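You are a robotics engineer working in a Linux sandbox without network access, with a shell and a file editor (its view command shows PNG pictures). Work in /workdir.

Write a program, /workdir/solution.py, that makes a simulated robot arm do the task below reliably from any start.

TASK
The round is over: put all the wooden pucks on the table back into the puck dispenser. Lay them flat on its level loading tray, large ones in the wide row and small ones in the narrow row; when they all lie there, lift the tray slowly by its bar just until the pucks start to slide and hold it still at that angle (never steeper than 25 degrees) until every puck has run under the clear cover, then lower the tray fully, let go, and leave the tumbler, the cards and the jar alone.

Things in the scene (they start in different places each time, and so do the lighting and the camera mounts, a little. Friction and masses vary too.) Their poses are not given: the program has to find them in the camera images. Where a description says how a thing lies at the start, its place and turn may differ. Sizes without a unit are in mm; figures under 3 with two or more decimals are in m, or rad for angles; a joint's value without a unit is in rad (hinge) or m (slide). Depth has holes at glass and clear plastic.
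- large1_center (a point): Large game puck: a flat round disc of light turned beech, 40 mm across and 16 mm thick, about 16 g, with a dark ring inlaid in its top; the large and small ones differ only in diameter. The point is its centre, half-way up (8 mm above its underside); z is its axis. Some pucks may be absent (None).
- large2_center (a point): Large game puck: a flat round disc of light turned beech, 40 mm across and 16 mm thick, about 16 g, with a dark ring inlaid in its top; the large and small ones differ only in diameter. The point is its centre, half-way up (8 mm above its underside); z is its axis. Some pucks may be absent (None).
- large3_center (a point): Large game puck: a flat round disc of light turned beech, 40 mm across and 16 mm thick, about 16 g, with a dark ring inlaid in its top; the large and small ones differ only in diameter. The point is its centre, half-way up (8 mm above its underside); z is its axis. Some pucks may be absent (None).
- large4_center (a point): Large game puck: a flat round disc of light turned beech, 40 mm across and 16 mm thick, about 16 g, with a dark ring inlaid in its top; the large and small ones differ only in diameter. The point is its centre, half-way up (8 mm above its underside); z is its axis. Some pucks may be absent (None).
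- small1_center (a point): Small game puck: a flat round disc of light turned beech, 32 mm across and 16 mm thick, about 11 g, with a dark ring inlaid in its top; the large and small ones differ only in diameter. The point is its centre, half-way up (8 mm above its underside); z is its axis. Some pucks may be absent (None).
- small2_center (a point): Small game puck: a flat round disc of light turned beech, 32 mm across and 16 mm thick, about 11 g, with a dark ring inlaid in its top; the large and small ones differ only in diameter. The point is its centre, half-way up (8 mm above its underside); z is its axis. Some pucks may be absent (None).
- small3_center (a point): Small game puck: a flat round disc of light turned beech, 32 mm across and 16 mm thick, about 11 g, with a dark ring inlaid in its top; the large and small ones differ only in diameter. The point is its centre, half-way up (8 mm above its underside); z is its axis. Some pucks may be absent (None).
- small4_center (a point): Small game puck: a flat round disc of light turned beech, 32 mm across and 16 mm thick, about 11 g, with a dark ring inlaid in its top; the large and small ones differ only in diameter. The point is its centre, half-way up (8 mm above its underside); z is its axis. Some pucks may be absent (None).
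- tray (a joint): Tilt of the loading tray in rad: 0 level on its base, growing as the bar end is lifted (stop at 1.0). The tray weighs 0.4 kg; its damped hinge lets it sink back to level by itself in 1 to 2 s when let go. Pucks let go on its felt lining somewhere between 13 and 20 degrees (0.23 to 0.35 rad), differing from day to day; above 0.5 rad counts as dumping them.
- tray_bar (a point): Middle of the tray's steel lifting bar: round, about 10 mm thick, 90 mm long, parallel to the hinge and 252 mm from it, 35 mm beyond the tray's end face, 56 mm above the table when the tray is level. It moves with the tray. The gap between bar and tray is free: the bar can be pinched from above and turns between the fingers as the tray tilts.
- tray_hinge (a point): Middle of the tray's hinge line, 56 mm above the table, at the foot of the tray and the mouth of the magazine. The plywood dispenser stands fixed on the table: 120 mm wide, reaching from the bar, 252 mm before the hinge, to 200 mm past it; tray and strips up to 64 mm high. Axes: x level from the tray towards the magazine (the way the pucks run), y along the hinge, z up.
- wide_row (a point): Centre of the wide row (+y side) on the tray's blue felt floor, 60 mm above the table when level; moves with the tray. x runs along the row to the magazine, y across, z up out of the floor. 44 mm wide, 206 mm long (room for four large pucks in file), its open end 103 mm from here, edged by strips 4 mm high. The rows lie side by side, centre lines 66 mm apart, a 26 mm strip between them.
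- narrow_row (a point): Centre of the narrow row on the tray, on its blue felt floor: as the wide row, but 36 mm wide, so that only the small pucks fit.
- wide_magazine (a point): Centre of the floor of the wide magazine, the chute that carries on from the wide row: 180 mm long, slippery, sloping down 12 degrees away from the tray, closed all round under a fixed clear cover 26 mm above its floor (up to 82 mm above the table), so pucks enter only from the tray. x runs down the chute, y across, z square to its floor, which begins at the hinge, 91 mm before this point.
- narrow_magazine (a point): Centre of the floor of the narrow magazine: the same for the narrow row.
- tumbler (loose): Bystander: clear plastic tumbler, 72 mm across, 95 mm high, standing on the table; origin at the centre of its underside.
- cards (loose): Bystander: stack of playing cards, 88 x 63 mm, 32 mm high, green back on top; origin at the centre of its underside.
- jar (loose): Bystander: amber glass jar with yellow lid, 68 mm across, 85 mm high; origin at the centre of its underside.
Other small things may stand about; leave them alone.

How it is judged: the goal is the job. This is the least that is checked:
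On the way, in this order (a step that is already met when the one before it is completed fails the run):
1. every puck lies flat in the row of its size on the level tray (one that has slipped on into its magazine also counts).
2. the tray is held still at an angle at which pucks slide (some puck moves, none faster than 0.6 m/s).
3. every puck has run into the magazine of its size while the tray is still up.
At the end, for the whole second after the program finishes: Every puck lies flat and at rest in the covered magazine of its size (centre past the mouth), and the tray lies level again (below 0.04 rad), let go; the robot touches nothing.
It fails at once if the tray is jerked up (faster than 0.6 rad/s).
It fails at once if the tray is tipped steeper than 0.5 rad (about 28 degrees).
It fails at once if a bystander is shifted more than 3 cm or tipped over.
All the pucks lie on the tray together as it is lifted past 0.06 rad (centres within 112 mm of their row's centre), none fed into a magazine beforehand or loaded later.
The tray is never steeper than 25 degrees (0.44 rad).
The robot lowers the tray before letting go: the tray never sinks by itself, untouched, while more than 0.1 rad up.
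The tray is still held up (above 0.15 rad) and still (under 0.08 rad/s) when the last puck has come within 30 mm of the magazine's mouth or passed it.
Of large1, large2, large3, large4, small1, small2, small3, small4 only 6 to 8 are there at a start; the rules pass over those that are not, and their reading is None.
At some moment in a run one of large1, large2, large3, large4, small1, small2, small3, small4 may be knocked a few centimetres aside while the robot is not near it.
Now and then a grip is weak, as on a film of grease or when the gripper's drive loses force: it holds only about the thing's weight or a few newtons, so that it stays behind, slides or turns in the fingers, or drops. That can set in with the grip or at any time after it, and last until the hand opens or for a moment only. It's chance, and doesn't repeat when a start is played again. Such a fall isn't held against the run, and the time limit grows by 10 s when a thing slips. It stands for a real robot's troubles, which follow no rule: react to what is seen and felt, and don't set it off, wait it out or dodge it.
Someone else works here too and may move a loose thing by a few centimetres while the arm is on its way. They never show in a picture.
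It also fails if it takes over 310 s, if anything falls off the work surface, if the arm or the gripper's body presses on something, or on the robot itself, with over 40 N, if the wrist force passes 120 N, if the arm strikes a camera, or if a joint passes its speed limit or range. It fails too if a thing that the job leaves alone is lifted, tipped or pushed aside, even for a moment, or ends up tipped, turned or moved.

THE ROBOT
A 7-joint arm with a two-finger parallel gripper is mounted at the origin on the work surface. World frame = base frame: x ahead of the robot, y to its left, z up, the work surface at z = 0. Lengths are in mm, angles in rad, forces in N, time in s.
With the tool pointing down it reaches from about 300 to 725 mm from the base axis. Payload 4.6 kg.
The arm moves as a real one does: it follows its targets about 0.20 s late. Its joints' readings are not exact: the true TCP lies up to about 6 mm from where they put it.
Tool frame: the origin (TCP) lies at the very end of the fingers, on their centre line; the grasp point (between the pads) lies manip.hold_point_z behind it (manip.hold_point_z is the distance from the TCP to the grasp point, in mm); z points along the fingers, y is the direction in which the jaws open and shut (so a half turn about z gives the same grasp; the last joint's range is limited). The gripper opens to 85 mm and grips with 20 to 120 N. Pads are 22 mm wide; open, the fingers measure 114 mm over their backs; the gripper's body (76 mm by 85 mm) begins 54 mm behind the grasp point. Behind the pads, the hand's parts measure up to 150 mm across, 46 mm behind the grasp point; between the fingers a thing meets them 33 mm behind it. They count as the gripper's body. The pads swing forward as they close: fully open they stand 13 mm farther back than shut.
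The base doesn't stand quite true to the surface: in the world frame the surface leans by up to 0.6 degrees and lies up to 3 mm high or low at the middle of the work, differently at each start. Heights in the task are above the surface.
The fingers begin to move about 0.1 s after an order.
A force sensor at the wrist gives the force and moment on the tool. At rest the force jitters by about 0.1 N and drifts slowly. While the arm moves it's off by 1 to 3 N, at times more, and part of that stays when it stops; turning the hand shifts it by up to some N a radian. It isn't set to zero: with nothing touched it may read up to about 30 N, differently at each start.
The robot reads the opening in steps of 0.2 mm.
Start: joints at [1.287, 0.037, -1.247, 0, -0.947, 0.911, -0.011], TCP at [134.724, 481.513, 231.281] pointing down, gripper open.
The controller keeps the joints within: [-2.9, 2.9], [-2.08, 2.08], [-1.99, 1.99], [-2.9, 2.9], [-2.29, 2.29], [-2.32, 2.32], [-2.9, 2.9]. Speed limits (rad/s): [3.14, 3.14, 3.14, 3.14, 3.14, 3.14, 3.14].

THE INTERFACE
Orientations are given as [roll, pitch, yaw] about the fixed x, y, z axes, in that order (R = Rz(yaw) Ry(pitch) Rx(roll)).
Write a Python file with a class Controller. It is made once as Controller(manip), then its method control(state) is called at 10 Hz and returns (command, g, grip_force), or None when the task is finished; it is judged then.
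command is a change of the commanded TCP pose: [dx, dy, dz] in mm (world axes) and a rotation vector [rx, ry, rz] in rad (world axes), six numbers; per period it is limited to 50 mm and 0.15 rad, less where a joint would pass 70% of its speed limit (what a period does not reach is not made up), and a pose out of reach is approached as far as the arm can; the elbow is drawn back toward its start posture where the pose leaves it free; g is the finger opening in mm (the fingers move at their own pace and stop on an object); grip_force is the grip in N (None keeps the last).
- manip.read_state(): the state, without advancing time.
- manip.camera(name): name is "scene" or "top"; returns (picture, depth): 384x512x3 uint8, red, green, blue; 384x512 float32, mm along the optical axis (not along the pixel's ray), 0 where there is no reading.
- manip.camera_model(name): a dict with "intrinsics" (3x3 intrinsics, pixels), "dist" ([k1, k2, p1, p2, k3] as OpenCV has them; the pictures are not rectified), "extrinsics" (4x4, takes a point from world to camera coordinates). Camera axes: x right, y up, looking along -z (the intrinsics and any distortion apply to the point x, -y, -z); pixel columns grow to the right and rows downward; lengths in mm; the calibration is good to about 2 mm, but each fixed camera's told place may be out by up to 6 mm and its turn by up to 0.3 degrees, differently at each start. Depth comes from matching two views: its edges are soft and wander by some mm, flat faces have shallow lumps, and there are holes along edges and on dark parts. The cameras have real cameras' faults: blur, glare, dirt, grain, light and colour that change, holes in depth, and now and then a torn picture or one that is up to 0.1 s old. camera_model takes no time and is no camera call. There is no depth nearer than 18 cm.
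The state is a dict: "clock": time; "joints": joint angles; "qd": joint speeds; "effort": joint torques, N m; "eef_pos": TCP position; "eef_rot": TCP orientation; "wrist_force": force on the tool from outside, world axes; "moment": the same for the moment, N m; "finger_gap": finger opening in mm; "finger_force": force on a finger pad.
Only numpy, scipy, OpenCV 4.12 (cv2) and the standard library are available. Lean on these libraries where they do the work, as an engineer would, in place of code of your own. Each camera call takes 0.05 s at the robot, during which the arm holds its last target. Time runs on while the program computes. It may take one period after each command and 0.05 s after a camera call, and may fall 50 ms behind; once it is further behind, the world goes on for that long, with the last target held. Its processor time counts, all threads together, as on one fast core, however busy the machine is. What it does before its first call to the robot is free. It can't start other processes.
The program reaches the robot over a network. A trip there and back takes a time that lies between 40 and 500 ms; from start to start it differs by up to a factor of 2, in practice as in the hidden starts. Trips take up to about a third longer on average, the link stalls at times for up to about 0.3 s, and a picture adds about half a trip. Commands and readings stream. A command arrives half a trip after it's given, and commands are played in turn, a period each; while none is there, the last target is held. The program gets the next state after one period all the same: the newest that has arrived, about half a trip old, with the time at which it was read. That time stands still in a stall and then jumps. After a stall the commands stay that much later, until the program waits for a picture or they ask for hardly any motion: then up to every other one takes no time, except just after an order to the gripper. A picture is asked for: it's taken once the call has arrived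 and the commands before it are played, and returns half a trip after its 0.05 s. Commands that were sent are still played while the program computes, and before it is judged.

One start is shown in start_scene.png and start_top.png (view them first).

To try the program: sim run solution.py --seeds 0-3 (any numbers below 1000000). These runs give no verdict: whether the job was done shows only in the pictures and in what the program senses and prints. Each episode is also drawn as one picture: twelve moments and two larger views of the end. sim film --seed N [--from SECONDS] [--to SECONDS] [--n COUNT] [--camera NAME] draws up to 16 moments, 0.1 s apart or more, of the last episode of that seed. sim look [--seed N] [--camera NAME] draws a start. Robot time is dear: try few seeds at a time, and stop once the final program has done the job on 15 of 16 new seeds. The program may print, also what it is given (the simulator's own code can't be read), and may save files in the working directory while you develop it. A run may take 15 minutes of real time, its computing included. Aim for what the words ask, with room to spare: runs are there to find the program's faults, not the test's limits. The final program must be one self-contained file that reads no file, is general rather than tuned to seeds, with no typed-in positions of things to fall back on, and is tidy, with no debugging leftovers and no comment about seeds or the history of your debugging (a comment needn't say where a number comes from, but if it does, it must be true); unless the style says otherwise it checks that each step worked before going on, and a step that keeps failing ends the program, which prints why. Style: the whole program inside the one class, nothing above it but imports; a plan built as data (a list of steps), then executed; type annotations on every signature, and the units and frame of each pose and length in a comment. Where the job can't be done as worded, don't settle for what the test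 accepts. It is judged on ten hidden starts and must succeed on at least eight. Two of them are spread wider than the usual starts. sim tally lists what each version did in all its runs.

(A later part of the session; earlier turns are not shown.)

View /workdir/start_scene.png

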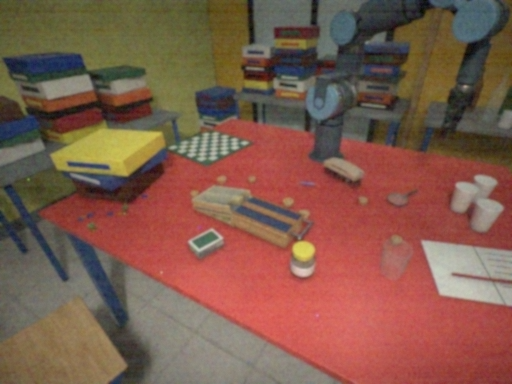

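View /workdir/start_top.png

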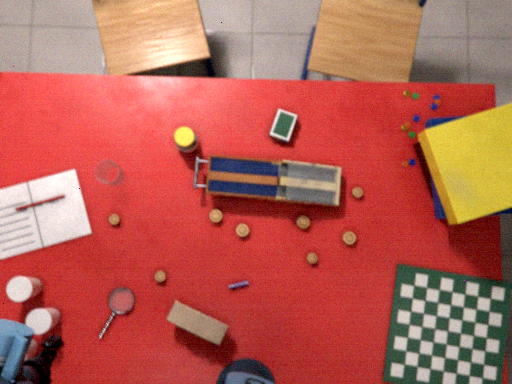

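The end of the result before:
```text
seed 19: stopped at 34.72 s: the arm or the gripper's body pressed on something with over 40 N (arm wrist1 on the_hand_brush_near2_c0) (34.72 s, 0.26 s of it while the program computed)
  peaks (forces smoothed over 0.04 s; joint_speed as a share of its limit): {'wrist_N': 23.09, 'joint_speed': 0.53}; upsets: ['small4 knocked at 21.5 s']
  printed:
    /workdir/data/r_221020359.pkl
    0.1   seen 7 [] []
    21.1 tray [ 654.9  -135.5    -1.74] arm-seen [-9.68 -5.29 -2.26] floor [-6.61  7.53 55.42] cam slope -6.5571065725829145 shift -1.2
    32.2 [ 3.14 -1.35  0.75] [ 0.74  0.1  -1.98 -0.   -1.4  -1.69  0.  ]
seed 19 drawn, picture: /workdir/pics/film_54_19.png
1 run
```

```bash
cd /workdir; cat > dev/edge.py <<'E'
VERBOSE=False
TMAX=80
Logged=Controller
class Controller(Logged):
    n=0
    def _topple(s):
        s.n+=1
        if s.n>1:
            yield from super()._topple(); return
        p=min(s.pucks,key=lambda p:p['xy'][0]);s.pucks=[q for q in s.pucks if q is not p]
        xy=s._seen_to_arm(p['xy']); az=np.arctan2(xy[1],xy[0]); rad=xy/np.linalg.norm(xy)
        s.opening=p['size']+16
        yield from s._travel(xy-5*rad,az,120.)
        ax=np.array([np.sin(az),-np.cos(az),0])
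        for i in range(14): yield np.r_[0,0,0,-ax*.05]
        yield from s._move_z(s._table_z(xy)+22,100.)
        r=yield from s._creep(s.DOWN,25.)
        yield from s._move_z(r[2]+5); yield from s._wait(4)
        yield from s._set_opening(0); s.P(s.state['finger_gap'])
        yield from s._move_z(120.,100.)
        yield from s._move(np.r_[xy+rad*60,120.])
        for i in range(31): yield np.r_[0,0,0,ax*.05]
        yield from s._move_z(s._table_z(xy)+35,60.)
        r=yield from s._creep(s.DOWN,35.); s.P(r)
        yield from s._wait(3)
        yield from s._set_opening(p['size']+14); yield from s._wait(5)
        yield from s._move_z(140.,100.)
        for i in range(17): yield np.r_[0,0,0,-ax*.05]
        yield from s._look()
        yield from super()._topple()
    def _read_scene(s,*a):
        s.Q.clear();Base._read_scene(s,*a)
        s.P('  seen',len(s.pucks),[(p['xy'],round(p['top']),p['axis']) for p in s._loose_pucks() if p['top']>20],[(q[0],np.array(q[1:])) for q in s.Q if 22<q[3]<50])
E
cat solution.py dev/tail.py dev/edge.py > dev/run.py; sim run dev/run.py --seeds 19,21 | cut -c1-400
```

```text
seed 19: ran (81.4 s, 0.82 s of it while the program computed)
  peaks (forces smoothed over 0.04 s; joint_speed as a share of its limit): {'wrist_N': 28.61, 'joint_speed': 0.7}; upsets: ['small4 knocked at 21.7 s']
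  printed:
    /workdir/data/r_221135597.pkl
    0.2   seen 7 [] []
    21.4 tray [ 654.87 -135.49   -1.74] arm-seen [-9.65 -5.21 -2.36] floor [-6.59  7.94 55.44] cam slope -6.502637831478995 shift -1.4
    29.0 29.992
    39.5 [420.87 292.67   9.17]
    44.8   seen 7 [(array([429.95, 294.55]), 27, np.float64(-2.501878525572397))] [(array([429.95, 294.55]), array([23.69,  0.38, 26.63, 26.14,  2.42,  0.38]))]
    55.3   seen 6 [] [(array([415.41, 285.04]), array([24.33,  0.39, 23.63, 15.38,  2.64,  0.37]))]
    66.7 picked [510.52 231.9 ] 40.0 16.0 gap 38.0 shift -0.2 placed [-182.   31.] excess 1.4
    69.2   seen 7 [(array([415.26, 283.35]), 24, np.float64(-2.5274022888048018))] [(array([415.26, 283.35]), array([24.09,  0.39, 24.27, 24.32,  2.68,  0.37]))]
    78.6   seen 6 [] [(array([399.74, 274.93]), array([24.1 ,  0.38, 23.44, 16.23,  2.45,  0.36]))]
seed 21: ran (81.38 s, 1.03 s of it while the program computed)
  peaks (forces smoothed over 0.04 s; joint_speed as a share of its limit): {'wrist_N': 32.78, 'joint_speed': 0.69}; upsets: ['large2 knocked at 41.8 s']
  printed:
    /workdir/data/r_221136240.pkl
    0.4   seen 6 [] []
    21.6 tray [642.63 -71.46  -1.74] arm-seen [-9.42 -7.51 -1.32] floor [ 7.46 -5.35 57.5 ] cam slope 2.515260794721082 shift -5.5
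    29.6 38.142
    39.7 [ 432.11 -321.26   15.49]
    46.5   seen 6 [(array([ 440.9 , -310.54]), 33, np.float64(2.552683236600263))] [(array([ 440.9 , -310.54]), array([24.1 ,  0.53, 33.45, 34.62,  4.26,  0.35]))]
    59.9   seen 6 [(array([ 424.66, -299.72]), 33, np.float64(2.618946164357853))] [(array([ 424.66, -299.72]), array([23.61,  0.53, 33.1 , 33.68,  3.96,  0.35]))]
    60 s, trying to lay every puck in its row: a puck still stands on its edge
    60.9   seen 6 [(array([ 424.79, -299.43]), 34, np.float64(2.590732194781078))] [(array([ 424.79, -299.43]), array([23.84,  0.53, 34.28, 33.28,  3.68,  0.35]))]
    72.7   seen 6 [(array([ 440.37, -309.93]), 34, np.float64(2.628445738372723))] [(array([ 440.37, -309.93]), array([24.55,  0.54, 34.46, 35.26,  3.93,  0.35]))]
    73 s, trying to lay every puck in its row: a puck still stands on its edge
    73.6   seen 6 [(array([ 440.42, -309.7 ]), 35, np.float64(2.6302528989651206))] [(array([ 440.42, -309.7 ]), array([24.36,  0.53, 35.01, 35.78,  3.71,  0.35]))]
seed 19 drawn, picture: /workdir/pics/film_56_19.png
seed 21 drawn, picture: /workdir/pics/film_56_21.png
2 run
```

```bash
cd /workdir; PYTHONPATH=dev python3 - <<'E'
from ed import *
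F('_topple','    def _pick','''
    def _topple(self) -> Motion:
        """Grip a puck that has come to stand on its edge, lean it over and let it fall flat."""
        puck = next((p for p in self.pucks if p["axis"] is not None), None)
        if puck is None:
            return
        axis, sideways = self._axes(puck["axis"])
        points = self._surroundings(puck)
        points = points[points[:, 2] > puck["top"] + 8.0, :2]
        side = max((1.0, -1.0), key=lambda sign: np.linalg.norm(
            points - 60.0 * sign * axis, axis=1).min(initial=150.0))
        xy = self._seen_to_arm(puck["xy"])
        top = self._table_z(xy) + puck["top"]
        self.opening = self.LARGE + 18.0
        yield from self._travel(xy, self._nearest_yaw(xy, puck["axis"]))
        yield from self._move_z(top + 8.0)
        if (yield from self._creep(self.DOWN, puck["size"] - 2.0)) is not None:
            raise self.Fault("a finger came down on something")
        yield from self._set_opening(0.0)
        yield from self._move_z(self.target[2] + 10.0, speed=50.0)
        yield from self._lean(0.65 * side * np.append(sideways, 0.0))
        yield from self._set_opening(self.LARGE + 14.0)
        yield from self._move_z(self.target[2] + 50.0, speed=100.0)
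        yield from self._lean(np.zeros(3))
        yield from self._look()
        if any(p["axis"] is not None for p in self.pucks):
            raise self.Fault("a puck still stands on its edge")
''')
R('''    def _go_to_lookout(''','''    def _lean(self, rotation: np.ndarray) -> Motion:
        """Turn the hand about the TCP to stand `rotation` (rad, world axes) off upright."""
        goal = Rotation.from_rotvec(rotation) * Rotation.from_euler("xyz", [np.pi, 0.0, self.target[3]])
        for _ in range(2):
            turn = (goal * Rotation.from_euler("xyz", self.state["eef_rot"]).inv()).as_rotvec()
            for share in np.diff(self._profile(np.linalg.norm(turn) / 0.5, 2), prepend=0.0):
                yield np.append(np.zeros(3), share * turn)
            yield from self._wait(9)

    def _go_to_lookout(''')
R('optimize, special\n','optimize, special\nfrom scipy.spatial.transform import Rotation\n')
R('''        on_edge = (top - support > 24.0 and 20.0 < diameter < 40.0
                       and 2.2 * spreads[0] < spreads[1] < 12.0 * spreads[0])
''' if 0 else '''        on_edge = standing > 24.0 and 2.2 < stretch < 12.0 and 20.0 < diameter < 40.0
''','''        on_edge = standing > 20.0 and 1.9 < stretch < 8.0 and 20.0 < diameter < 32.0
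''')
R('''        flat = standing < 39.0 and stretch < 2.2 and misfit < 0.55 and 26.0 < diameter < 48.0
        if not (flat or on_edge):
            return None
        return {"xy": centre, "top": top, "size": self.LARGE if diameter > 36.5 else self.SMALL,
                "laid": False, "axis": np.arctan2(directions[1, 0], directions[0, 0]) if on_edge else None}
''','''        if on_edge:
            size = self.LARGE if standing > 29.0 else self.SMALL  # soft depth shaves off the rim
            return {"xy": centre, "top": raised * self.FLOOR + size, "size": size, "laid": False,
                    "axis": np.arctan2(directions[1, 0], directions[0, 0])}
        if standing < 39.0 and stretch < 1.9 and misfit < 0.55 and 26.0 < diameter < 48.0:
            size = self.LARGE if diameter > 36.5 else self.SMALL
            return {"xy": centre, "top": top, "size": size, "laid": False, "axis": None}
        return None
''')
R('if standing > 24.0 and not raised and np.median(self.first_heights[core]) > 24.0:','if standing > 20.0 and not raised and np.median(self.first_heights[core]) > 26.0:')
W()
E
cat solution.py dev/tail.py dev/edge.py > dev/run.py; sim run dev/run.py --seeds 19,21 | cut -c1-400
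```

```text
seed 19: ran (81.41 s, 0.68 s of it while the program computed)
  peaks (forces smoothed over 0.04 s; joint_speed as a share of its limit): {'wrist_N': 35.36, 'joint_speed': 0.7}; upsets: ['small4 knocked at 21.9 s']
  printed:
    /workdir/data/r_221381573.pkl
    0.1   seen 7 [] []
    21.5 tray [ 654.86 -135.49   -1.74] arm-seen [-9.59 -4.88 -2.27] floor [-8.1   7.86 55.43] cam slope -6.468133402019436 shift -1.1
    29.2 29.829
    39.5 [420.72 292.97   9.31]
    44.8   seen 7 [(array([430.44, 295.11]), 32, np.float64(-2.506148871761219))] [(array([430.44, 295.11]), array([23.83,  0.37, 26.7 , 26.64,  2.74,  0.37]))]
    61.7   seen 7 [] []
    73.2 picked [510.63 231.84] 40.0 16.0 gap 38.0 shift -0.3 placed [-182.   31.] excess 0.9
    75.7   seen 7 [] []
seed 21: ran (81.43 s, 0.69 s of it while the program computed)
  peaks (forces smoothed over 0.04 s; joint_speed as a share of its limit): {'wrist_N': 31.07, 'joint_speed': 0.69}; upsets: ['large2 knocked at 41.8 s']
  printed:
    /workdir/data/r_221381573.pkl
    0.1   seen 6 [] []
    21.4 tray [642.63 -71.47  -1.74] arm-seen [-9.52 -7.82 -1.55] floor [ 9.63 -5.2  57.68] cam slope 2.7103173841723094 shift -5.8
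    29.4 38.142
    39.5 [ 431.42 -321.18   15.44]
    46.3   seen 6 [(array([ 440.77, -309.94]), 40, np.float64(2.560850509056629))] [(array([ 440.77, -309.94]), array([24.09,  0.52, 36.92, 37.47,  4.48,  0.35]))]
    66.4   seen 6 [] []
    79.4 picked [464.57 256.77] 40.0 16.0 gap 38.0 shift -4.5 placed [-182.   31.] excess 2.2
seed 19 drawn, picture: /workdir/pics/film_58_19.png
seed 21 drawn, picture: /workdir/pics/film_58_21.png
2 run
```

```bash
cd /workdir; PYTHONPATH=dev python3 - <<'E'
from ed import *
import ed,re
ed.s=''.join(l for l in ed.s.splitlines(True) if not re.search(r'self\.Q\.|^    Q = |self\.S\b|self\.source',l))
ed.s=ed.s.replace('self.Wd','wood')
W()
E
cat solution.py; awk 'length>100{print FILENAME": "FNR": "length}' solution.py
```

```bash
cd /workdir; sed -n 330,640p solution.py
```

```text
from typing import Any, Callable, Generator, Optional

import cv2
import numpy as np
from scipy import ndimage, optimize, special
from scipy.spatial.transform import Rotation


class Controller:
    """Loads the pucks on the dispenser's tray and tilts them into the magazines.

    Units are mm, rad, N and s throughout. The frames are:
      seen  world x, y as the top camera reports them, with heights above the table;
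      arm   world x, y, z as the joint readings report them (a pose is x, y, z, yaw of
            the TCP, fingers down);
      tray  origin at the middle of the hinge, x towards the magazine, y to the wide row;
      hand  origin at the TCP, x along the pads' width, y along the jaws' travel.
    The seen and arm frames disagree by more than a puck's play in its row, so the
    fingertips feel out the wide row once and tie the two together.
    """

    Motion = Generator[np.ndarray, None, Any]  # yields one command per control period

    class Fault(Exception):
        """An action did not work; the message says how."""

    # Pucks and dispenser: mm, tray frame, heights above the table.
    LARGE, SMALL, THICKNESS = 40.0, 32.0, 16.0
    ROW_Y = {LARGE: 31.0, SMALL: -35.0}
    STRIP_Y = -4.0  # middle of the strip between the rows
    ROW_PLAY = 4.0  # a row is this much wider than its pucks
    ROW_END, ROW_MOUTH = -210.0, -4.0
    TRAY_END, MAGAZINE_END, HALF_WIDTH = -217.0, 200.0, 60.0
    FLOOR, STRIP_TOP, COVER_TOP, HINGE_HEIGHT = 60.0, 64.0, 82.0, 56.0
    BAR_RADIUS, BAR_HALF_LENGTH, BAR_THICKNESS = 252.0, 45.0, 10.0
    CHUTE_END, CHUTE_SLOPE = 180.0, 0.21  # where the first puck stops; fall per mm
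    SLOT_GAP = 8.0  # left between pucks in a row
    LAST_SLOT = -26.0  # no puck is laid nearer to the mouth
    TUMBLER_HEIGHT = 95.0

    # Hand: mm, hand frame.
    OPENINGS = (0.0, 25.0, 45.0, 60.0, 85.0)
    TIP_RISE = (0.0, 0.2, 2.3, 5.4, 13.1)  # fingertips behind the TCP at those openings
    PAD_HALF_WIDTH = 11.0
    TIP_X, TIP_Y = 9.0, 6.7  # from the TCP to where the shut fingertips meet a strip
    GRIP_HEIGHT = 6.0  # fingertips above a held puck's underside, clear of the strips
    BAR_OPENING = 28.0  # leaves a finger room between the bar and the tray
    GRIP_FORCE = 40.0  # N
    PAD_GIVE = 2.0  # the opening reads this much less than a gripped puck's size
    STIFFNESS_DOWN, STIFFNESS_SIDEWAYS = 23.0, 6.0  # N/mm, fingertips on a hard surface
    TOUCH_FORCE = 5.0  # N

    # Motion: arm frame.
    PERIOD = 0.1  # s
    DOWN = np.array([0.0, 0.0, -1.0])
    LEAD = 4.0  # mm, the most the target runs ahead of the arm while feeling for a contact
    TRAVEL_Z = 120.0  # mm, TCP above the table, clears the bystanders
    LOOKOUT = (430.0, 1.2, 200.0)  # radius mm, azimuth rad, z mm: out of the camera's way
    REACH = (270.0, 740.0)  # mm from the base axis

    # Tray tilt: rad.
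    TILT_START, TILT_STEP, TILT_MAX = 0.165, 0.007, 0.42

    def __init__(self, manip: Any) -> None:
        self.manip = manip
        self.state: dict = {}
        self.target = np.zeros(4)  # commanded pose, arm frame
        self.opening = 85.0  # commanded finger opening, mm
        self.models = {name: manip.camera_model(name) for name in ("top", "scene")}
        self.eye, self.rays = self._pixel_rays(self.models["top"])
        self.table = np.zeros(3)  # top camera's world z of the table: a x + b y + c
        self.tray_seen: Optional[np.ndarray] = None  # hinge x, y and yaw, seen frame
        self.tray_arm: Optional[np.ndarray] = None  # hinge x, y and yaw, arm frame
        self.floor_z = np.zeros(3)  # arm z of the tray's floor: a x + b y + c, tray frame
        self.probe_shifts = iter((0.0, 8.0, -8.0, 16.0, -16.0))  # tray y of each try at the row
        self.table_shift = 0.0  # arm z minus camera z, mm
        self.first_picture = np.zeros(0)  # from the top, with the dispenser empty
        self.first_heights = np.zeros(0)  # mm above the table at each of its pixels
        self.dispenser = np.zeros(0)  # mask of the dispenser's pixels in it
        # Each puck: "xy" and "top" (mm, seen frame), "size" (mm), "laid" (it is where the
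        # fingers laid it) and "axis" (that axis's heading in rad if it stands on edge, else None).
        self.pucks: list[dict] = []
        self.loaded = {size: 0 for size in self.ROW_Y}  # pucks of each size put on the tray
        self.obstacles = np.zeros((0, 3))  # x, y, height, seen frame
        self.tray_level = True  # as last seen
        self.misses = 0  # picks that have failed in a row
        self.total = 0  # pucks on the table at the start
        self.held = (self.LARGE, self.GRIP_HEIGHT)  # size and grip height of the held puck
        self.bar_pose = np.zeros(4)  # pose that pinches the level tray's bar, arm frame
        self.at_bar = False  # the fingers are round the bar
        self.tilt = 0.0  # commanded tray angle
        self.free_force = np.zeros(3)  # wrist reading with nothing touched, N, world axes
        self.routine = self._execute(self._plan())

    # ---------------------------------------------------------------- plan

    def _plan(self) -> list[dict]:
        """Each step runs its actions until its check holds, at most `tries` times."""
        return [
            {"goal": "find the dispenser and the pucks", "tries": 3,
             "actions": [self._survey],
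             "done": lambda: self.total > 0},
            {"goal": "feel out the tray", "tries": 5,
             "actions": [self._feel_tray],
             "done": lambda: self.tray_arm is not None},
            {"goal": "lay every puck in its row", "tries": 18,
             "actions": [self._topple, self._pick, self._place, self._look],
             "done": lambda: len(self.pucks) >= self.total and not self._loose_pucks()},
            {"goal": "run the pucks into the magazines", "tries": 4,
             "actions": [self._pinch_bar, self._pour, self._lower_tray, self._look],
             "done": lambda: not any(p["top"] > self.FLOOR for p in self.pucks)},
            {"goal": "see the tray level and no puck left out", "tries": 2,
             "actions": [self._look],
             "done": lambda: self.tray_level and not self.pucks},
        ]

    def _execute(self, plan: list[dict]) -> Motion:
        for step in plan:
            reason = "its check does not hold"
            for _ in range(step["tries"]):
                if step["done"]():
                    break
                fault = yield from self._attempt(step["actions"])
                if fault:
                    reason = fault
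                    print(f"{self.state['clock']:.0f} s, trying to {step['goal']}: {fault}")
                    stuck = yield from self._attempt([self._recover])
                    if stuck:
                        print(f"Stopped: could not back away: {stuck}")
                        return
            if not step["done"]():
                print(f"Stopped: could not {step['goal']}: {reason}")
                return
        print(f"Done: {self.total} pucks have run into the magazines and the tray is level")

    def _attempt(self, actions: list[Callable[[], Motion]]) -> Motion:
        """Run the actions in turn; return what went wrong, or None."""
        try:
            for action in actions:
                yield from action()
        except self.Fault as fault:
            return str(fault)
        return None

    def control(self, state: dict) -> Optional[tuple[np.ndarray, float, float]]:
        if not self.state:
            self.target = np.append(state["eef_pos"], state["eef_rot"][2])
            self.free_force = state["wrist_force"].copy()
        self.state = state
        command = next(self.routine, None)
        return None if command is None else (command, self.opening, self.GRIP_FORCE)

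    # ---------------------------------------------------------------- actions

    def _survey(self) -> Motion:
        """Find the table, the dispenser and the pucks."""
        yield from self._go_to_lookout()
        colour, depth = self._photograph(5)
        self.table = self._fit_table(depth)
        self.tray_seen = self._find_tray(colour, self._heights(depth))
        self.first_picture, self.dispenser = colour, self._dispenser_pixels()
        self.first_heights = np.nan_to_num(self._heights(depth))
        self._read_scene(colour, depth)
        self.pucks = [p for p in self.pucks if p["top"] == self.THICKNESS]
        self.total = len(self.pucks)

    def _look(self) -> Motion:
        yield from self._go_to_lookout()
        self._read_scene(*self._photograph(3))

    def _recover(self) -> Motion:
        """After a fault: set down whatever is held, back away and look afresh."""
        if self.tray_seen is None:
            return
        if self.at_bar:
            yield from self._lower_tray()
        elif self.opening < self.state["finger_gap"] - 5.0:
            if np.linalg.norm(self.state["wrist_force"] - self.free_force) < 15.0:
                yield from self._creep(self.DOWN, 30.0)
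            yield from self._set_opening(self.state["finger_gap"] + 12.0)
        yield from self._move_z(self.target[2] + 20.0, speed=80.0)
        yield from self._look()

    def _feel_tray(self) -> Motion:
        """Touch the wide row's floor and edges with shut fingers to place it in the arm frame."""
        row_y = self.ROW_Y[self.LARGE]
        back_x, front_x = self.ROW_END + 30.0, self.ROW_MOUTH - 45.0  # tray frame
        along, across = np.pad(self._axes(self.tray_seen[2]), ((0, 0), (0, 1)))
        up = -self.DOWN
        xy = self._from_tray(self.tray_seen, [back_x, row_y + next(self.probe_shifts)])
        seen_floor = self._table_z(xy) + self.FLOOR
        self.opening = 0.0
        yield from self._travel(xy, self._row_yaw())
        yield from self._move_z(seen_floor + 20.0)
        back = yield from self._feel_row(across, 45.0)
        end = yield from self._feel(-along, 38.0)

        front = back + (front_x - back_x) * along
        front[2] += self._table_z(front[:2]) - self._table_z(back[:2])
        yield from self._move_z(back[2] + 7.0)
        yield from self._move(front + 7.0 * up)
        front = yield from self._feel_row(across, 14.0)
        yield from self._move_z(front[2] + 20.0)

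        run = front - back
        yaw = np.arctan2(run[1], run[0])
        if abs(self._wrap(yaw - self.tray_seen[2])) > 0.03:
            raise self.Fault("the felt row does not run the way it was seen to")
        along, across = self._axes(yaw)
        back_x = self.ROW_END + self.TIP_X + (back - end)[:2] @ along
        self.tray_arm = np.append(back[:2] - back_x * along - row_y * across, yaw)
        slope = np.array([run[2] / np.linalg.norm(run), self.table[:2] @ across])
        self.floor_z = np.append(slope, back[2] - slope @ [back_x, row_y])
        self.table_shift = back[2] - seen_floor

    def _feel_row(self, across: np.ndarray, depth: float) -> Motion:
        """Centre the fingertips in the wide row below; return that floor point (arm frame)."""
        play = self.LARGE + self.ROW_PLAY - 2 * self.TIP_Y
        floor = yield from self._feel(self.DOWN, depth, depth - 10.0)
        yield from self._move_z(floor[2] + 1.5)
        left = yield from self._feel(across, play + 3.0)
        right = yield from self._feel(-across, play + 4.0)
        if abs((left - right) @ across - play) > 4.0:
            raise self.Fault("the fingers are not in the wide row")
        centre = (left + right)[:2] / 2
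        yield from self._move(np.append(centre, floor[2] + 1.5), speed=60.0)
        return np.append(centre, floor[2])

    def _topple(self) -> Motion:
        """Grip a puck that has come to stand on its edge, lean it over and let it fall flat."""
        puck = next((p for p in self.pucks if p["axis"] is not None), None)
        if puck is None:
            return
        axis, sideways = self._axes(puck["axis"])
        points = self._surroundings(puck)
        points = points[points[:, 2] > puck["top"] + 8.0, :2]
        side = max((1.0, -1.0), key=lambda sign: np.linalg.norm(
            points - 60.0 * sign * axis, axis=1).min(initial=150.0))
        xy = self._seen_to_arm(puck["xy"])
        top = self._table_z(xy) + puck["top"]
        self.opening = self.LARGE + 18.0
        yield from self._travel(xy, self._nearest_yaw(xy, puck["axis"]))
        yield from self._move_z(top + 8.0)
        if (yield from self._creep(self.DOWN, puck["size"] - 2.0)) is not None:
            raise self.Fault("a finger came down on something")
        yield from self._set_opening(0.0)
        yield from self._move_z(self.target[2] + 10.0, speed=50.0)
        yield from self._lean(0.65 * side * np.append(sideways, 0.0))
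        yield from self._set_opening(self.LARGE + 14.0)
        yield from self._move_z(self.target[2] + 50.0, speed=100.0)
        yield from self._lean(np.zeros(3))
        yield from self._look()
        if any(p["axis"] is not None for p in self.pucks):
            raise self.Fault("a puck still stands on its edge")

    def _pick(self) -> Motion:
        """Grip the next puck by its upper part and lift it."""
        loose = self._loose_pucks()
        if not loose:
            raise self.Fault(f"only {len(self.pucks)} of {self.total} pucks are in sight")
        puck = loose[self.misses // 2 % len(loose)]  # after two misses, another goes first
        self.misses += 1
        heading, opening, clearance = self._choose_grasp(puck)
        xy = self._seen_to_arm(puck["xy"])
        table, rise = self._table_z(xy), self._tip_rise(opening)
        self.opening = opening
        yield from self._travel(xy, self._nearest_yaw(xy, heading))
        margin = 6.0 if clearance > 5.0 else 45.0
        yield from self._move_z(table + puck["top"] + margin - rise)
        if puck["top"] == self.THICKNESS:
            # Touching the table tells exactly how high on the puck the fingers will grip.
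            touch = yield from self._feel(self.DOWN, margin + 28.0, margin + 11.0)
            if touch[2] + rise > table + 7.0:
                raise self.Fault("a finger came down on something")
            self.table_shift += 0.5 * (touch[2] + rise - table)
            grip_height = self.GRIP_HEIGHT
            tips = touch[2] + rise + grip_height
        else:
            grip_height = self.GRIP_HEIGHT + 3.0
            if self._over_dispenser(puck["xy"], 0.0):
                table = self._floor_z(self._to_tray(self.tray_arm, xy)) - self.FLOOR
            tips = table + puck["top"] - self.THICKNESS + grip_height
            way = self.target[2] - tips + self._tip_rise(puck["size"])
            if (yield from self._creep(self.DOWN, way)) is not None:
                raise self.Fault("a finger came down on something")
        yield from self._move_z(tips - self._tip_rise(puck["size"]))
        yield from self._settle(1.5)
        yield from self._set_opening(0.0)
        size = min(self.ROW_Y, key=lambda s: abs(s - self.PAD_GIVE - self.state["finger_gap"]))
        self.held = (size, grip_height)
< truncated lines 291-710 >
...RAY_END - 6.0) & (x < -35.0) & (np.abs(y) < self.HALF_WIDTH - 2.0)
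                points, values = xy[inside], blueness[inside]
                x, y = x[inside] / 100.0, y[inside] / 100.0
                light = [x ** i * y ** j for i in range(3) for j in range(3 - i)]

                def misfit(pose: np.ndarray) -> np.ndarray:
                    felt = self._felt(self._to_tray(pose, points))
                    return self._unexplained(light + [felt * term for term in light], values)

                leeway = np.array([8.0, 8.0, 0.05])
                fit = optimize.least_squares(misfit, tray, x_scale=leeway, ftol=1e-4,
                                             bounds=(tray - leeway, tray + leeway))
                tray = fit.x
            fits.append((np.std(fit.fun) / np.std(values), tray))
        residual, tray = min(fits, key=lambda f: f[0])
        if residual > 0.5:
            raise self.Fault("nothing in sight looks like the tray's two rows")
        return tray

    def _read_scene(self, colour: np.ndarray, depth: np.ndarray) -> None:
        """Update the pucks and the obstacles from a top picture."""
        heights = self._heights(depth)
        found = self._find_pucks(colour, heights)
        flat = [p for p in found if p["axis"] is None]
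        self.pucks = self._with_known_pucks(found if len(flat) < self.total else flat, heights)
        self.obstacles = self._find_obstacles(colour, heights)
        x = np.arange(self.TRAY_END + 10.0, self.TRAY_END + 60.0)
        strip = self._sample(np.nan_to_num(heights), x, self.STRIP_Y, self.STRIP_TOP)
        self.tray_level = np.median(strip) < self.STRIP_TOP + 8.0

    def _with_known_pucks(self, found: list[dict], heights: np.ndarray) -> list[dict]:
        """Recognise the pucks that were laid, and keep unseen pucks unless the depth shows them gone."""
        pucks = list(found)
        for known in self.pucks:
            same = [p for p in found if np.linalg.norm(p["xy"] - known["xy"]) < 26.0
                    and abs(p["top"] - known["top"]) < 10.0]
            if same:
                if known["laid"] and np.linalg.norm(same[0]["xy"] - known["xy"]) < 12.0:
                    same[0].update(size=known["size"], laid=True)
            elif known["axis"] is None and len(pucks) < self.total:
                under = np.linalg.norm(self._ground(known["top"]) - known["xy"], axis=-1) < 9.0
                if -6.0 < np.median(np.nan_to_num(heights[under] - known["top"])) < 22.0:
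                    pucks.append(known)
        return pucks

    def _over_dispenser(self, xy: np.ndarray, margin: float) -> np.ndarray:
        x, y = np.moveaxis(self._to_tray(self.tray_seen, xy), -1, 0)
        return ((x > self.TRAY_END - margin) & (x < self.MAGAZINE_END + margin)
                & (np.abs(y) < self.HALF_WIDTH + margin))

    def _dispenser_pixels(self) -> np.ndarray:
        """Where the dispenser and its bar show in the top picture."""
        x, y = np.moveaxis(self._to_tray(self.tray_seen, self._ground(self.HINGE_HEIGHT)), -1, 0)
        bar = (x > -self.BAR_RADIUS - 10.0) & (x < 0.0) & (np.abs(y) < self.BAR_HALF_LENGTH + 6.0)
        return (bar | self._over_dispenser(self._ground(0.0), 5.0)
                | self._over_dispenser(self._ground(self.COVER_TOP), 5.0))

    def _backdrop(self, colour: np.ndarray) -> np.ndarray:
        """This picture without pucks: the table smoothed, the empty dispenser in the present light."""
        backdrop = cv2.medianBlur(colour.astype(np.uint8), 31).astype(np.float32)
        empty = self.first_picture[self.dispenser]
        gain = np.median((colour[self.dispenser] + 5.0) / (empty + 5.0), axis=0)
        backdrop[self.dispenser] = np.minimum(empty * gain, 255.0)
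        return backdrop

    def _fit_disc(self, points: np.ndarray, values: np.ndarray, behind: np.ndarray,
                  centre: np.ndarray) -> tuple[np.ndarray, float, float]:
        """Fit a blurred disc before `behind` to pixels; return its centre, diameter and misfit."""
        light = [np.ones(len(points)), *(points - centre).T]

        def misfit(disc: np.ndarray) -> np.ndarray:
            cover = special.expit((disc[2] / 2 - np.linalg.norm(points - disc[:2], axis=1)) / 1.5)
            return self._unexplained(light + [cover], values - (1.0 - cover) * behind)

        fit = optimize.least_squares(misfit, np.append(centre, 36.0), ftol=1e-3, max_nfev=15)
        return fit.x[:2], fit.x[2], np.std(fit.fun) / np.std(self._unexplained(light, values - behind))

    def _find_pucks(self, colour: np.ndarray, heights: np.ndarray) -> list[dict]:
        """Find wood-coloured spots that the backdrop lacks, and keep those shaped like pucks."""
        backdrop = self._backdrop(colour)
        wood, behind = (2.0 * picture[..., 1] - picture[..., 2] for picture in (colour, backdrop))
        # Where glare washes the table out, height stands in for colour.
        xy = self._ground(self.THICKNESS)
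        glare = np.clip((backdrop[..., 1] - 190.0) / 50.0, 0.0, 1.0) * ~self._over_dispenser(xy, 20.0)
        wood = wood + 5.0 * glare * np.clip(np.nan_to_num(heights), 0.0, 20.0)
        change = np.maximum(wood - behind, -30.0)
        spots = cv2.GaussianBlur(change, (0, 0), 3.0) - cv2.GaussianBlur(change, (0, 0), 6.0)
        peaks = np.argwhere((spots == ndimage.maximum_filter(spots, 9)) & (spots > 5.0)
                            & self._in_reach(xy))
        pucks = []
        for index, peak in enumerate(peaks):
            # The pixels round this peak that are nearer to it than to any other.
            window = np.clip(peak + np.mgrid[-9:10, -9:10].reshape(2, -1).T,
                             0, np.array(wood.shape) - 1)
            distances = np.linalg.norm(window[:, None] - peaks, axis=2)
            own = (distances.argmin(axis=1) == index) & (distances[:, index] < 9.5)
            core = tuple(window[distances[:, index] < 2.9].T)
            puck = self._measure_puck(tuple(peak), core, tuple(window[own].T),
                                      colour, heights, wood, behind)
            if puck is not None:
                pucks.append(puck)
        return pucks

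    def _measure_puck(self, peak: tuple, core: tuple, patch: tuple, colour: np.ndarray,
                      heights: np.ndarray, wood: np.ndarray, behind: np.ndarray) -> Optional[dict]:
        """The puck at a spot, if it is one; `peak`, `core` and `patch` index its pixels."""
        above_tray = self._ground(self.FLOOR + 10.0, peak)
        raised = self._over_dispenser(above_tray, 0.0)
        over_magazine = raised and self._to_tray(self.tray_seen, above_tray)[0] > 0.0
        red, green, blue = mean_colour = colour[core].mean(axis=0)
        if green > red + 5.0 or blue > green + 5.0:
            return None
        readings = heights[core][np.isfinite(heights[core])]
        if len(readings) > 8:
            top = float(np.median(readings))
            if top - np.nanpercentile(heights[patch], 25) < 6.0:
                return None
        elif not over_magazine and self._warmth(mean_colour) > 0.05 and green > blue + 12.0:
            top = raised * self.FLOOR + self.THICKNESS
        else:
            return None
        raised = raised and top > self.FLOOR - 12.0  # or it lies on the table, close by
        standing = top - raised * self.FLOOR
        if standing > 20.0 and not raised and np.median(self.first_heights[core]) > 26.0:
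            return None  # this stood here from the start, too tall for a puck
        if not 8.0 < standing < 48.0:
            return None
        if standing < 24.0 and not (raised and over_magazine):
            top = raised * self.FLOOR + self.THICKNESS
        points = self._ground(top - 2.0, patch)
        centre, diameter, misfit = self._fit_disc(points, wood[patch], behind[patch],
                                                  self._ground(top - 2.0, peak))
        diameter -= 3.0 * (green > 250.0)  # an overexposed puck blooms
        change = wood[patch] - behind[patch]
        bright = points[change > (np.mean(wood[core] - behind[core]) + np.percentile(change, 20)) / 2]
        if len(bright) < 20:
            return None
        spreads, directions = np.linalg.eigh(np.cov(bright.T))
        stretch = spreads[1] / max(spreads[0], 1.0)
        on_edge = standing > 20.0 and 1.9 < stretch < 8.0 and 20.0 < diameter < 32.0
        if on_edge:
            size = self.LARGE if standing > 29.0 else self.SMALL  # soft depth shaves off the rim
            return {"xy": centre, "top": raised * self.FLOOR + size, "size": size, "laid": False,
                    "axis": np.arctan2(directions[1, 0], directions[0, 0])}
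        if standing < 39.0 and stretch < 1.9 and misfit < 0.55 and 26.0 < diameter < 48.0:
            size = self.LARGE if diameter > 36.5 else self.SMALL
            return {"xy": centre, "top": top, "size": size, "laid": False, "axis": None}
        return None

    def _sample(self, picture: np.ndarray, x: np.ndarray, y: float, height: Any,
                camera_name: str = "top") -> np.ndarray:
        """A picture's values along a line of points (tray-frame x, y and height)."""
        model = self.models[camera_name]
        xy = self._from_tray(self.tray_seen, np.c_[x, np.full(len(x), y)])
        world = np.c_[xy, xy @ self.table[:2] + self.table[2] + height, np.ones(len(x))]
        camera = (world @ model["extrinsics"].T)[:, :3] * [1.0, -1.0, -1.0]
        pixels = cv2.projectPoints(camera, np.zeros(3), np.zeros(3),
                                   model["intrinsics"], model["dist"])[0].astype(np.float32)
        smooth = cv2.GaussianBlur(picture.astype(np.float32), (0, 0), 0.8)
        return cv2.remap(smooth, pixels, None, cv2.INTER_LINEAR)[:, 0]

    @staticmethod
    def _warmth(colours: np.ndarray) -> np.ndarray:
        """Positive on wood and negative on felt, whatever the brightness."""
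        return (colours[..., 0] - colours[..., 2]) / (colours[..., 0] + colours[..., 2] + 10.0)

    def _row_line(self) -> tuple[np.ndarray, np.ndarray, np.ndarray]:
        """A line through the pucks of a row: x on the level tray, x and height on the tilted one."""
        along = np.arange(self.ROW_END + 10.0, self.ROW_MOUTH - 8.0)
        above = self.FLOOR + 0.75 * self.THICKNESS - self.HINGE_HEIGHT
        x, rise = (np.c_[along, np.full(len(along), above)] @ self._axes(-self.tilt)).T
        return along, x, self.HINGE_HEIGHT + rise

    def _row_profiles(self, camera_name: str, colour: np.ndarray) -> np.ndarray:
        """The pattern of wood and felt along each row, with the slow changes of light taken out."""
        _, x, height = self._row_line()
        red = np.array([self._sample(colour[..., 0], x, y, height, camera_name)
                        for y in self.ROW_Y.values()])
        return ndimage.gaussian_filter1d(red, 2.0) - ndimage.gaussian_filter1d(red, 20.0)

    @staticmethod
    def _has_shifted(before: np.ndarray, after: np.ndarray) -> bool:
        """Whether two profiles of a row differ by more than brightness and grain explain."""
        likeness = before @ after / (np.linalg.norm(before) * np.linalg.norm(after) + 1e-6)
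        unexplained = max(before.std(), after.std()) * np.sqrt(1.0 - np.clip(likeness, 0.0, 1.0) ** 2)
        return likeness < 0.92 and unexplained > 8.0

    def _rows_empty(self, colour: np.ndarray, depth: np.ndarray) -> bool:
        """Whether nothing wood-coloured stands above the middle strip on the tilted tray."""
        along, x, height = self._row_line()
        nearest = ndimage.distance_transform_edt(np.isnan(depth), return_distances=False,
                                                 return_indices=True)
        heights = self._heights(depth)[tuple(nearest)]
        strip = self._sample(heights, x, self.STRIP_Y, height - 8.0)
        wood = 0
        for y in self.ROW_Y.values():
            felt = self._warmth(self._sample(self.first_picture, along, y, self.FLOOR))
            warm = self._warmth(self._sample(colour, x, y, height)) > np.maximum(felt + 0.1, -0.05)
            rise = self._sample(heights, x, y, height) - strip
            wood += np.count_nonzero(warm & (rise > 5.0) & (rise < 25.0))
        return wood < 14

    def _all_stored(self, colour: np.ndarray) -> bool:
        """Whether each magazine is seen filled as far back as its last puck should lie."""
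        backdrop = self._backdrop(colour)
        for size, count in self.loaded.items():
            x = self.CHUTE_END - (count - 0.5) * size + np.arange(-7.0, 8.0)
            line = (x, self.ROW_Y[size], self.FLOOR + 12.0 - self.CHUTE_SLOPE * x)
            now, empty = (self._warmth(self._sample(c, *line)) for c in (colour, backdrop))
            if count and np.mean(now - empty) < 0.05:
                return False
        return True

    def _find_obstacles(self, colour: np.ndarray, heights: np.ndarray) -> np.ndarray:
        """Points (seen frame) on everything but the pucks that the hand has to miss."""
        holes = ndimage.binary_opening(np.isnan(heights))
        filled = cv2.medianBlur(np.nan_to_num(heights).astype(np.float32), 3)
        raised = ndimage.binary_opening(filled > 9.0)
        solid = np.c_[self._ground(filled[raised], raised), filled[raised]]
        # A hole is clear plastic, standing somewhere between the table and a tumbler's rim.
        holes &= ~self._over_dispenser(self._ground(self.FLOOR), 18.0)
        clear = self._ground(self.TUMBLER_HEIGHT / 2, holes)
        # Things too small for the depth picture still show as bright marks on the table.
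        marks = (colour - self._backdrop(colour))[..., 1:].max(axis=-1) > 35.0
        small = self._ground(8.0, ndimage.binary_opening(marks, np.ones((2, 2))) & ~self.dispenser)
        points = np.vstack([solid, np.c_[clear, np.full(len(clear), self.TUMBLER_HEIGHT)],
                            np.c_[small, np.full(len(small), 10.0)]])
        keep = self._in_reach(points, 120.0) & ~self._over_dispenser(points[:, :2], 8.0)
        for puck in self.pucks:
            keep &= np.linalg.norm(points[:, :2] - puck["xy"], axis=1) > puck["size"] / 2 + 9.0
        x, y = np.meshgrid(np.linspace(-self.BAR_RADIUS - 5.0, self.MAGAZINE_END, 92),
                           np.linspace(-self.HALF_WIDTH, self.HALF_WIDTH, 25))
        y = np.where(x < self.TRAY_END - 2.0, y * self.BAR_HALF_LENGTH / self.HALF_WIDTH, y)
        top = np.where(x < 0.0, self.STRIP_TOP, self.COVER_TOP - self.CHUTE_SLOPE * np.maximum(x - 25.0, 0.0))
        body = np.c_[self._from_tray(self.tray_seen, np.c_[x.ravel(), y.ravel()]), top.ravel()]
        return np.vstack([points[keep], body])
solution.py: 324: 103
solution.py: 365: 104
solution.py: 412: 102
solution.py: 460: 101
solution.py: 510: 104
solution.py: 703: 102
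solution.py: 710: 102
solution.py: 741: 105
solution.py: 768: 103
solution.py: 785: 103
solution.py: 793: 102
solution.py: 844: 102
solution.py: 877: 101
solution.py: 894: 102
solution.py: 943: 110
```

```text
                           "top": self.FLOOR + self.THICKNESS, "axis": None})
        yield from self._move_z(self.target[2] + 25.0, speed=150.0)

    def _pinch_bar(self) -> Motion:
        """Pinch the middle of the bar from above, jaws along the tray."""
        for size in self.ROW_Y:
            self.loaded[size] = max(self.loaded[size], sum(p["size"] == size for p in self.pucks))
        xy = self._from_tray(self.tray_arm, [-self.BAR_RADIUS, 0.0])
        bar_z = self._floor_z([-self.BAR_RADIUS, 0.0]) - self.FLOOR + self.HINGE_HEIGHT
        self.opening = self.BAR_OPENING
        yield from self._travel(xy, self._nearest_yaw(xy, self.tray_arm[2] + np.pi / 2))
        yield from self._move_z(bar_z + 12.0)
        if (yield from self._creep(self.DOWN, 27.0)) is not None:
            raise self.Fault("a finger came down on the bar")
        yield from self._settle()
        self.free_force = self.state["wrist_force"].copy()
        self.bar_pose, self.at_bar = self.target.copy(), True
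        yield from self._set_opening(0.0)
        self._check_bar()
        if self.state["finger_force"] < 0.4 * self.GRIP_FORCE:
            raise self.Fault("the grip is too weak to lift the tray")

    def _pour(self) -> Motion:
        """Raise the tray in small steps, holding it still for as long as pucks are sliding."""
        self.pucks = []
        yield from self._tilt_to(self.TILT_START, 0.07)
        rows = None
        moved_at = None  # s, when a puck was last seen to move
        holds_left = 30  # looks; flickering light must not hold the tray at one angle for ever
        emptied_at = np.inf  # rad, the tilt since which no puck has been seen on the tray
        while True:
            yield from self._wait(3)
            self._check_bar()
            colour, depth = self._photograph(1)
            before, rows = rows, np.vstack([self._row_profiles("top", colour),
                                            self._row_profiles("scene", self.manip.camera("scene")[0])])
            if before is None:
                continue
            if any(map(self._has_shifted, before, rows)):
                moved_at, emptied_at = self.state["clock"], np.inf
            emptied_at = min(emptied_at, self.tilt) if self._rows_empty(colour, depth) else np.inf
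            if moved_at is not None:
                if self.state["clock"] - moved_at < 1.8 and holds_left > 0:
                    holds_left -= 1
                    continue
                # The arm hides the tray's far end, so the magazines have to confirm the job; if
                # glare hides them, a little more tilt sends down any puck that was left behind.
                if self._all_stored(colour) or self.tilt > emptied_at + 0.02:
                    return
            if self.tilt + self.TILT_STEP > self.TILT_MAX:
                raise self.Fault("the pucks were not seen to run down at the steepest tilt")
            yield from self._tilt_to(self.tilt + self.TILT_STEP, 0.035)

    def _lower_tray(self) -> Motion:
        """Let the tray down until its base is felt to carry it, then let go."""
        if self._bar_is_held():
            yield from self._tilt_to(min(self.tilt, 0.065), 0.12)
        if self._bar_is_held():
            yield from self._creep(self.DOWN, self.BAR_RADIUS * self.tilt + 4.0)
            yield from self._set_opening(self.BAR_OPENING)
        self.tilt, self.at_bar = 0.0, False
        yield from self._move_z(self.target[2] + 30.0, speed=50.0)

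    # ---------------------------------------------------------------- checks and choices

    def _check_held(self, complaint: str) -> None:
        if abs(self.state["finger_gap"] + self.PAD_GIVE - self.held[0]) > 3.0:
            raise self.Fault(complaint)

    def _bar_is_held(self) -> bool:
        return abs(self.state["finger_gap"] - self.BAR_THICKNESS) < 4.0

    def _check_bar(self) -> None:
        if not self._bar_is_held():
            raise self.Fault("the bar is not between the fingers")

    def _seated(self, size: float) -> list[dict]:
        """The pucks lying in order in the row of this size, from its closed end on."""
        seated: list[dict] = []
        for puck in sorted(self.pucks, key=lambda p: self._to_tray(self.tray_seen, p["xy"])[0]):
            x, y = self._to_tray(self.tray_seen, puck["xy"])
            if (puck["laid"] and puck["size"] == size and puck["top"] == self.FLOOR + self.THICKNESS
                    and abs(y - self.ROW_Y[size]) < 3.0 and x < self._slot(size, len(seated)) + 14.0):
                seated.append(puck)
        return seated

    def _slot(self, size: float, index: int) -> float:
        """Tray x of a row's slot."""
        return self.ROW_END + size / 2 + self.SLOT_GAP + index * (self.LARGE + self.SLOT_GAP)

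    def _free_slot(self, size: float) -> float:
        """Tray x for the next puck of this size."""
        seated = self._seated(size)
        x = self._slot(size, len(seated))
        if seated:
            x = max(x, self._to_tray(self.tray_seen, seated[-1]["xy"])[0] + size + 6.0)
        return min(x, self.LAST_SLOT)

    def _loose_pucks(self) -> list[dict]:
        """Pucks still to be moved: those astray on the tray first, then large before small."""
        seated = [id(p) for size in self.ROW_Y for p in self._seated(size)]
        loose = [p for p in self.pucks if id(p) not in seated]
        return sorted(loose, key=lambda p: (-p["top"], -p["size"],
                                            self._to_tray(self.tray_seen, p["xy"])[0]))

    def _surroundings(self, puck: dict) -> np.ndarray:
        """Points on everything near a puck: x, y from its centre (seen axes) and height."""
        ring = self._axes(np.linspace(0.0, 2 * np.pi, 32))[0].T
        others = [np.c_[p["xy"] + ring * p["size"] / 2, np.full(len(ring), p["top"])]
                  for p in self.pucks if p is not puck]
        points = np.vstack([self.obstacles, *others]) - [*puck["xy"], 0.0]
        return points[np.hypot(points[:, 0], points[:, 1]) < 140.0]

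    def _choose_grasp(self, puck: dict) -> tuple[float, float, float]:
        """Return the hand's heading (rad), opening and clearance (mm) for the roomiest grasp."""
        points = self._surroundings(puck)
        tips = 0.0 if puck["top"] == self.THICKNESS else puck["top"] - 7.0
        best = (-np.inf, 0.0, 0.0, 0.0)
        for spare in (22.0, 14.0, 9.0):
            opening = puck["size"] + spare
            # Boxes round the hand: half x, half y, underside above the fingertips.
            boxes = ((self.PAD_HALF_WIDTH, opening / 2 + 14.5, 2.0),
                     (19.0, opening / 2 + 26.0, 32.0), (20.0, 72.0, 52.0), (38.0, 43.0, 66.0))
            for turn in np.radians(np.arange(-90.0, 90.0, 7.5)):
                heading = self.tray_seen[2] + turn
                local = np.abs(points[:, :2] @ self._axes(heading).T)
                clearance = 25.0
                for half_x, half_y, underside in boxes:
                    beyond = local[points[:, 2] > tips + underside] - [half_x, half_y]
                    gaps = np.linalg.norm(np.maximum(beyond, 0.0), axis=1)
                    clearance = np.min(gaps + np.minimum(beyond.max(axis=1), 0.0), initial=clearance)
                score = min(clearance, 1.5 * spare - 8.0) - abs(turn)
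                best = max(best, (score, heading, opening, clearance))
        return best[1:]

    # ---------------------------------------------------------------- motion

    def _command(self, pose: np.ndarray) -> np.ndarray:
        """Make `pose` (arm frame) the target and return the command that says so."""
        change = pose - self.target
        self.target = np.array(pose, dtype=float)
        return np.array([*change[:3], 0.0, 0.0, change[3]])

    def _wait(self, periods: int) -> Motion:
        for _ in range(periods):
            yield np.zeros(6)

    def _profile(self, seconds: float, ramp: int) -> np.ndarray:
        """Share of the way done after each period, with `ramp` periods to gather speed."""
        speeds = np.convolve(np.ones(max(1, int(np.ceil(seconds / self.PERIOD)))), np.ones(ramp))
        return np.cumsum(speeds) / speeds.sum()

    def _move(self, point: np.ndarray, speed: float = 250.0) -> Motion:
        """Straight line to `point` (arm frame) at up to `speed` mm/s."""
        start = self.target.copy()
        change = np.append(point - start[:3], 0.0)
        distance = np.linalg.norm(change)
        for share in self._profile(distance / speed, 3 if distance > 12.0 else 1):
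            yield self._command(start + share * change)

    def _move_z(self, z: float, speed: float = 250.0) -> Motion:
        yield from self._move(np.append(self.target[:2], z), speed)

    def _travel(self, xy: np.ndarray, yaw: float, z: Optional[float] = None) -> Motion:
        """Rise clear of everything, then swing round the base to above `xy` (arm frame)."""
        safe_z = self._table_z(xy) + self.TRAVEL_Z
        if self.target[2] < safe_z - 10.0:
            yield from self._move_z(safe_z, speed=350.0)
        start, end = (np.array([np.hypot(p[0], p[1]), np.arctan2(p[1], p[0]), p[2], p[3]])
                      for p in (self.target, [*xy, z or safe_z, yaw]))
        change = end - start
        distance = np.linalg.norm(change[:3] * [1.0, max(start[0], end[0]), 1.0])
        for share in self._profile(max(distance / 460.0, abs(change[3]) / 1.3), 4):
            radius, azimuth, height, turn = start + share * change
            yield self._command(np.array([*(radius * self._axes(azimuth)[0]), height, turn]))
        if np.linalg.norm(self.target[:3] - self.state["eef_pos"]) > 120.0:
            yield from self._settle(5.0)

    def _lean(self, rotation: np.ndarray) -> Motion:
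        """Turn the hand about the TCP to stand `rotation` (rad, world axes) off upright."""
        goal = Rotation.from_rotvec(rotation) * Rotation.from_euler("xyz", [np.pi, 0.0, self.target[3]])
        for _ in range(2):
            turn = (goal * Rotation.from_euler("xyz", self.state["eef_rot"]).inv()).as_rotvec()
            for share in np.diff(self._profile(np.linalg.norm(turn) / 0.5, 2), prepend=0.0):
                yield np.append(np.zeros(3), share * turn)
            yield from self._wait(9)

    def _go_to_lookout(self) -> Motion:
        radius, azimuth, z = self.LOOKOUT
        xy = radius * self._axes(azimuth)[0]
        if np.arctan2(self.target[1], self.target[0]) < azimuth - 0.01:
            yield from self._travel(xy, np.clip(self.target[3], azimuth - 2.0, azimuth + 2.0), z)

    def _settle(self, tolerance: float = 1.2) -> Motion:
        """Wait until the arm is within `tolerance` mm of its target, making up lost motion."""
        for _ in range(4):
            rested = 0.0
            while rested < 0.8:
                before = self.state
                if np.linalg.norm(before["eef_pos"] - self.target[:3]) < tolerance:
                    return
                yield from self._wait(1)
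                moved = np.linalg.norm(self.state["eef_pos"] - before["eef_pos"])
                rested = 0.0 if moved > 0.2 else rested + self.state["clock"] - before["clock"]
            if np.linalg.norm(self.state["wrist_force"] - self.free_force) > 25.0:
                raise self.Fault("something holds the hand back")
            goal = self.target[:3].copy()
            self.target[:3] = self.state["eef_pos"]
            yield from self._move(goal, speed=60.0)
        raise self.Fault("the arm cannot reach its target")

    def _set_opening(self, opening: float) -> Motion:
        """Order a finger opening (mm) and wait until the fingers have stopped."""
        self.opening = opening
        start, rested = self.state, 0.0
        while rested < 0.15 and abs(self.state["finger_gap"] - opening) > 1.0:
            before = self.state
            yield from self._wait(1)
            begun = (abs(self.state["finger_gap"] - start["finger_gap"]) > 1.0
                     or self.state["clock"] - start["clock"] > 1.2)
            still = begun and abs(self.state["finger_gap"] - before["finger_gap"]) < 0.3
            rested = rested + self.state["clock"] - before["clock"] if still else 0.0

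    def _creep(self, direction: np.ndarray, way: float, brisk_way: float = np.inf) -> Motion:
        """Advance up to `way` mm; return the point of first contact (arm frame) or None.

        The target stays within LEAD of the arm's reported place, half that after
        `brisk_way` mm, which bounds the contact force however late the readings are.
        """
        yield from self._settle()
        start, zero = self.target.copy(), self.state["wrist_force"].copy()
        origin, sent = start[:3], 0.0
        stiffness = self.STIFFNESS_DOWN if direction[2] else self.STIFFNESS_SIDEWAYS
        for _ in range(int(30 + 30 * way)):
            place = self.state["eef_pos"]
            done = (place - origin) @ direction
            force = (zero - self.state["wrist_force"]) @ direction
            if force > self.TOUCH_FORCE:
                done -= force / stiffness
                yield self._command(start + np.append((done - 1.0) * direction, 0.0))
                return place - force / stiffness * direction
            if done > way - 0.7:
                return None
            sent = min(way, max(sent, done + self.LEAD * (1.0 if done < brisk_way else 0.5)))
            yield self._command(start + np.append(sent * direction, 0.0))
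        raise self.Fault("the arm does not follow")

    def _feel(self, direction: np.ndarray, way: float, brisk_way: float = np.inf) -> Motion:
        """As _creep, where a contact must come."""
        touch = yield from self._creep(direction, way, brisk_way)
        if touch is None:
            raise self.Fault("felt nothing where a surface should be")
        return touch

    def _tilt_to(self, tilt: float, rate: float) -> Motion:
        """Carry the bar round the hinge to `tilt` rad at up to `rate` rad/s."""
        start = self.tilt
        along = self._axes(self.tray_arm[2])[0]
        for share in self._profile(abs(tilt - start) / rate, 3):
            if not self._bar_is_held():
                return
            self.tilt = start + share * (tilt - start)
            strain = (self.state["wrist_force"] - self.free_force)[:2] @ along
            self.bar_pose[:2] += along * np.clip(0.02 * strain, -0.2, 0.2)
            shift = np.r_[along * (1 - np.cos(self.tilt)), np.sin(self.tilt), 0.0]
            yield self._command(self.bar_pose + self.BAR_RADIUS * shift)

    # ---------------------------------------------------------------- geometry

    @staticmethod
    def _wrap(angle: float) -> float:
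        return (angle + np.pi) % (2 * np.pi) - np.pi

    @staticmethod
    def _axes(yaw: Any) -> np.ndarray:
        """Rows: the x and y axes of a frame turned by `yaw`."""
        return np.array([[np.cos(yaw), np.sin(yaw)], [-np.sin(yaw), np.cos(yaw)]])

    def _from_tray(self, tray: np.ndarray, xy: Any) -> np.ndarray:
        return tray[:2] + np.asarray(xy) @ self._axes(tray[2])

    def _to_tray(self, tray: np.ndarray, xy: np.ndarray) -> np.ndarray:
        return (xy - tray[:2]) @ self._axes(tray[2]).T

    def _seen_to_arm(self, xy: np.ndarray) -> np.ndarray:
        return self._from_tray(self.tray_arm, self._to_tray(self.tray_seen, xy))

    def _table_z(self, xy: np.ndarray) -> float:
        """Arm z of the table at `xy`."""
        return xy @ self.table[:2] + self.table[2] + self.table_shift

    def _floor_z(self, xy: Any) -> float:
        """Arm z of the level tray's floor at `xy` (tray frame)."""
        return self.floor_z[:2] @ xy + self.floor_z[2]

    def _tip_rise(self, opening: float) -> float:
        return float(np.interp(opening, self.OPENINGS, self.TIP_RISE))

    def _nearest_yaw(self, xy: np.ndarray, heading: float) -> float:
        """The yaw with this heading, or half a turn off, that the wrist reaches soonest at `xy`."""
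        yaws = heading + np.pi * np.arange(-3, 4)
        yaws = yaws[np.abs(yaws - np.arctan2(xy[1], xy[0])) < 2.6]
        return yaws[np.argmin(np.abs(yaws - self.target[3]))]

    def _row_yaw(self) -> float:
        """The one yaw, jaws across the rows, used both to feel the tray and to load it."""
        return (self.tray_seen[2] + 0.6) % np.pi - 0.6

    # ---------------------------------------------------------------- vision

    @staticmethod
```

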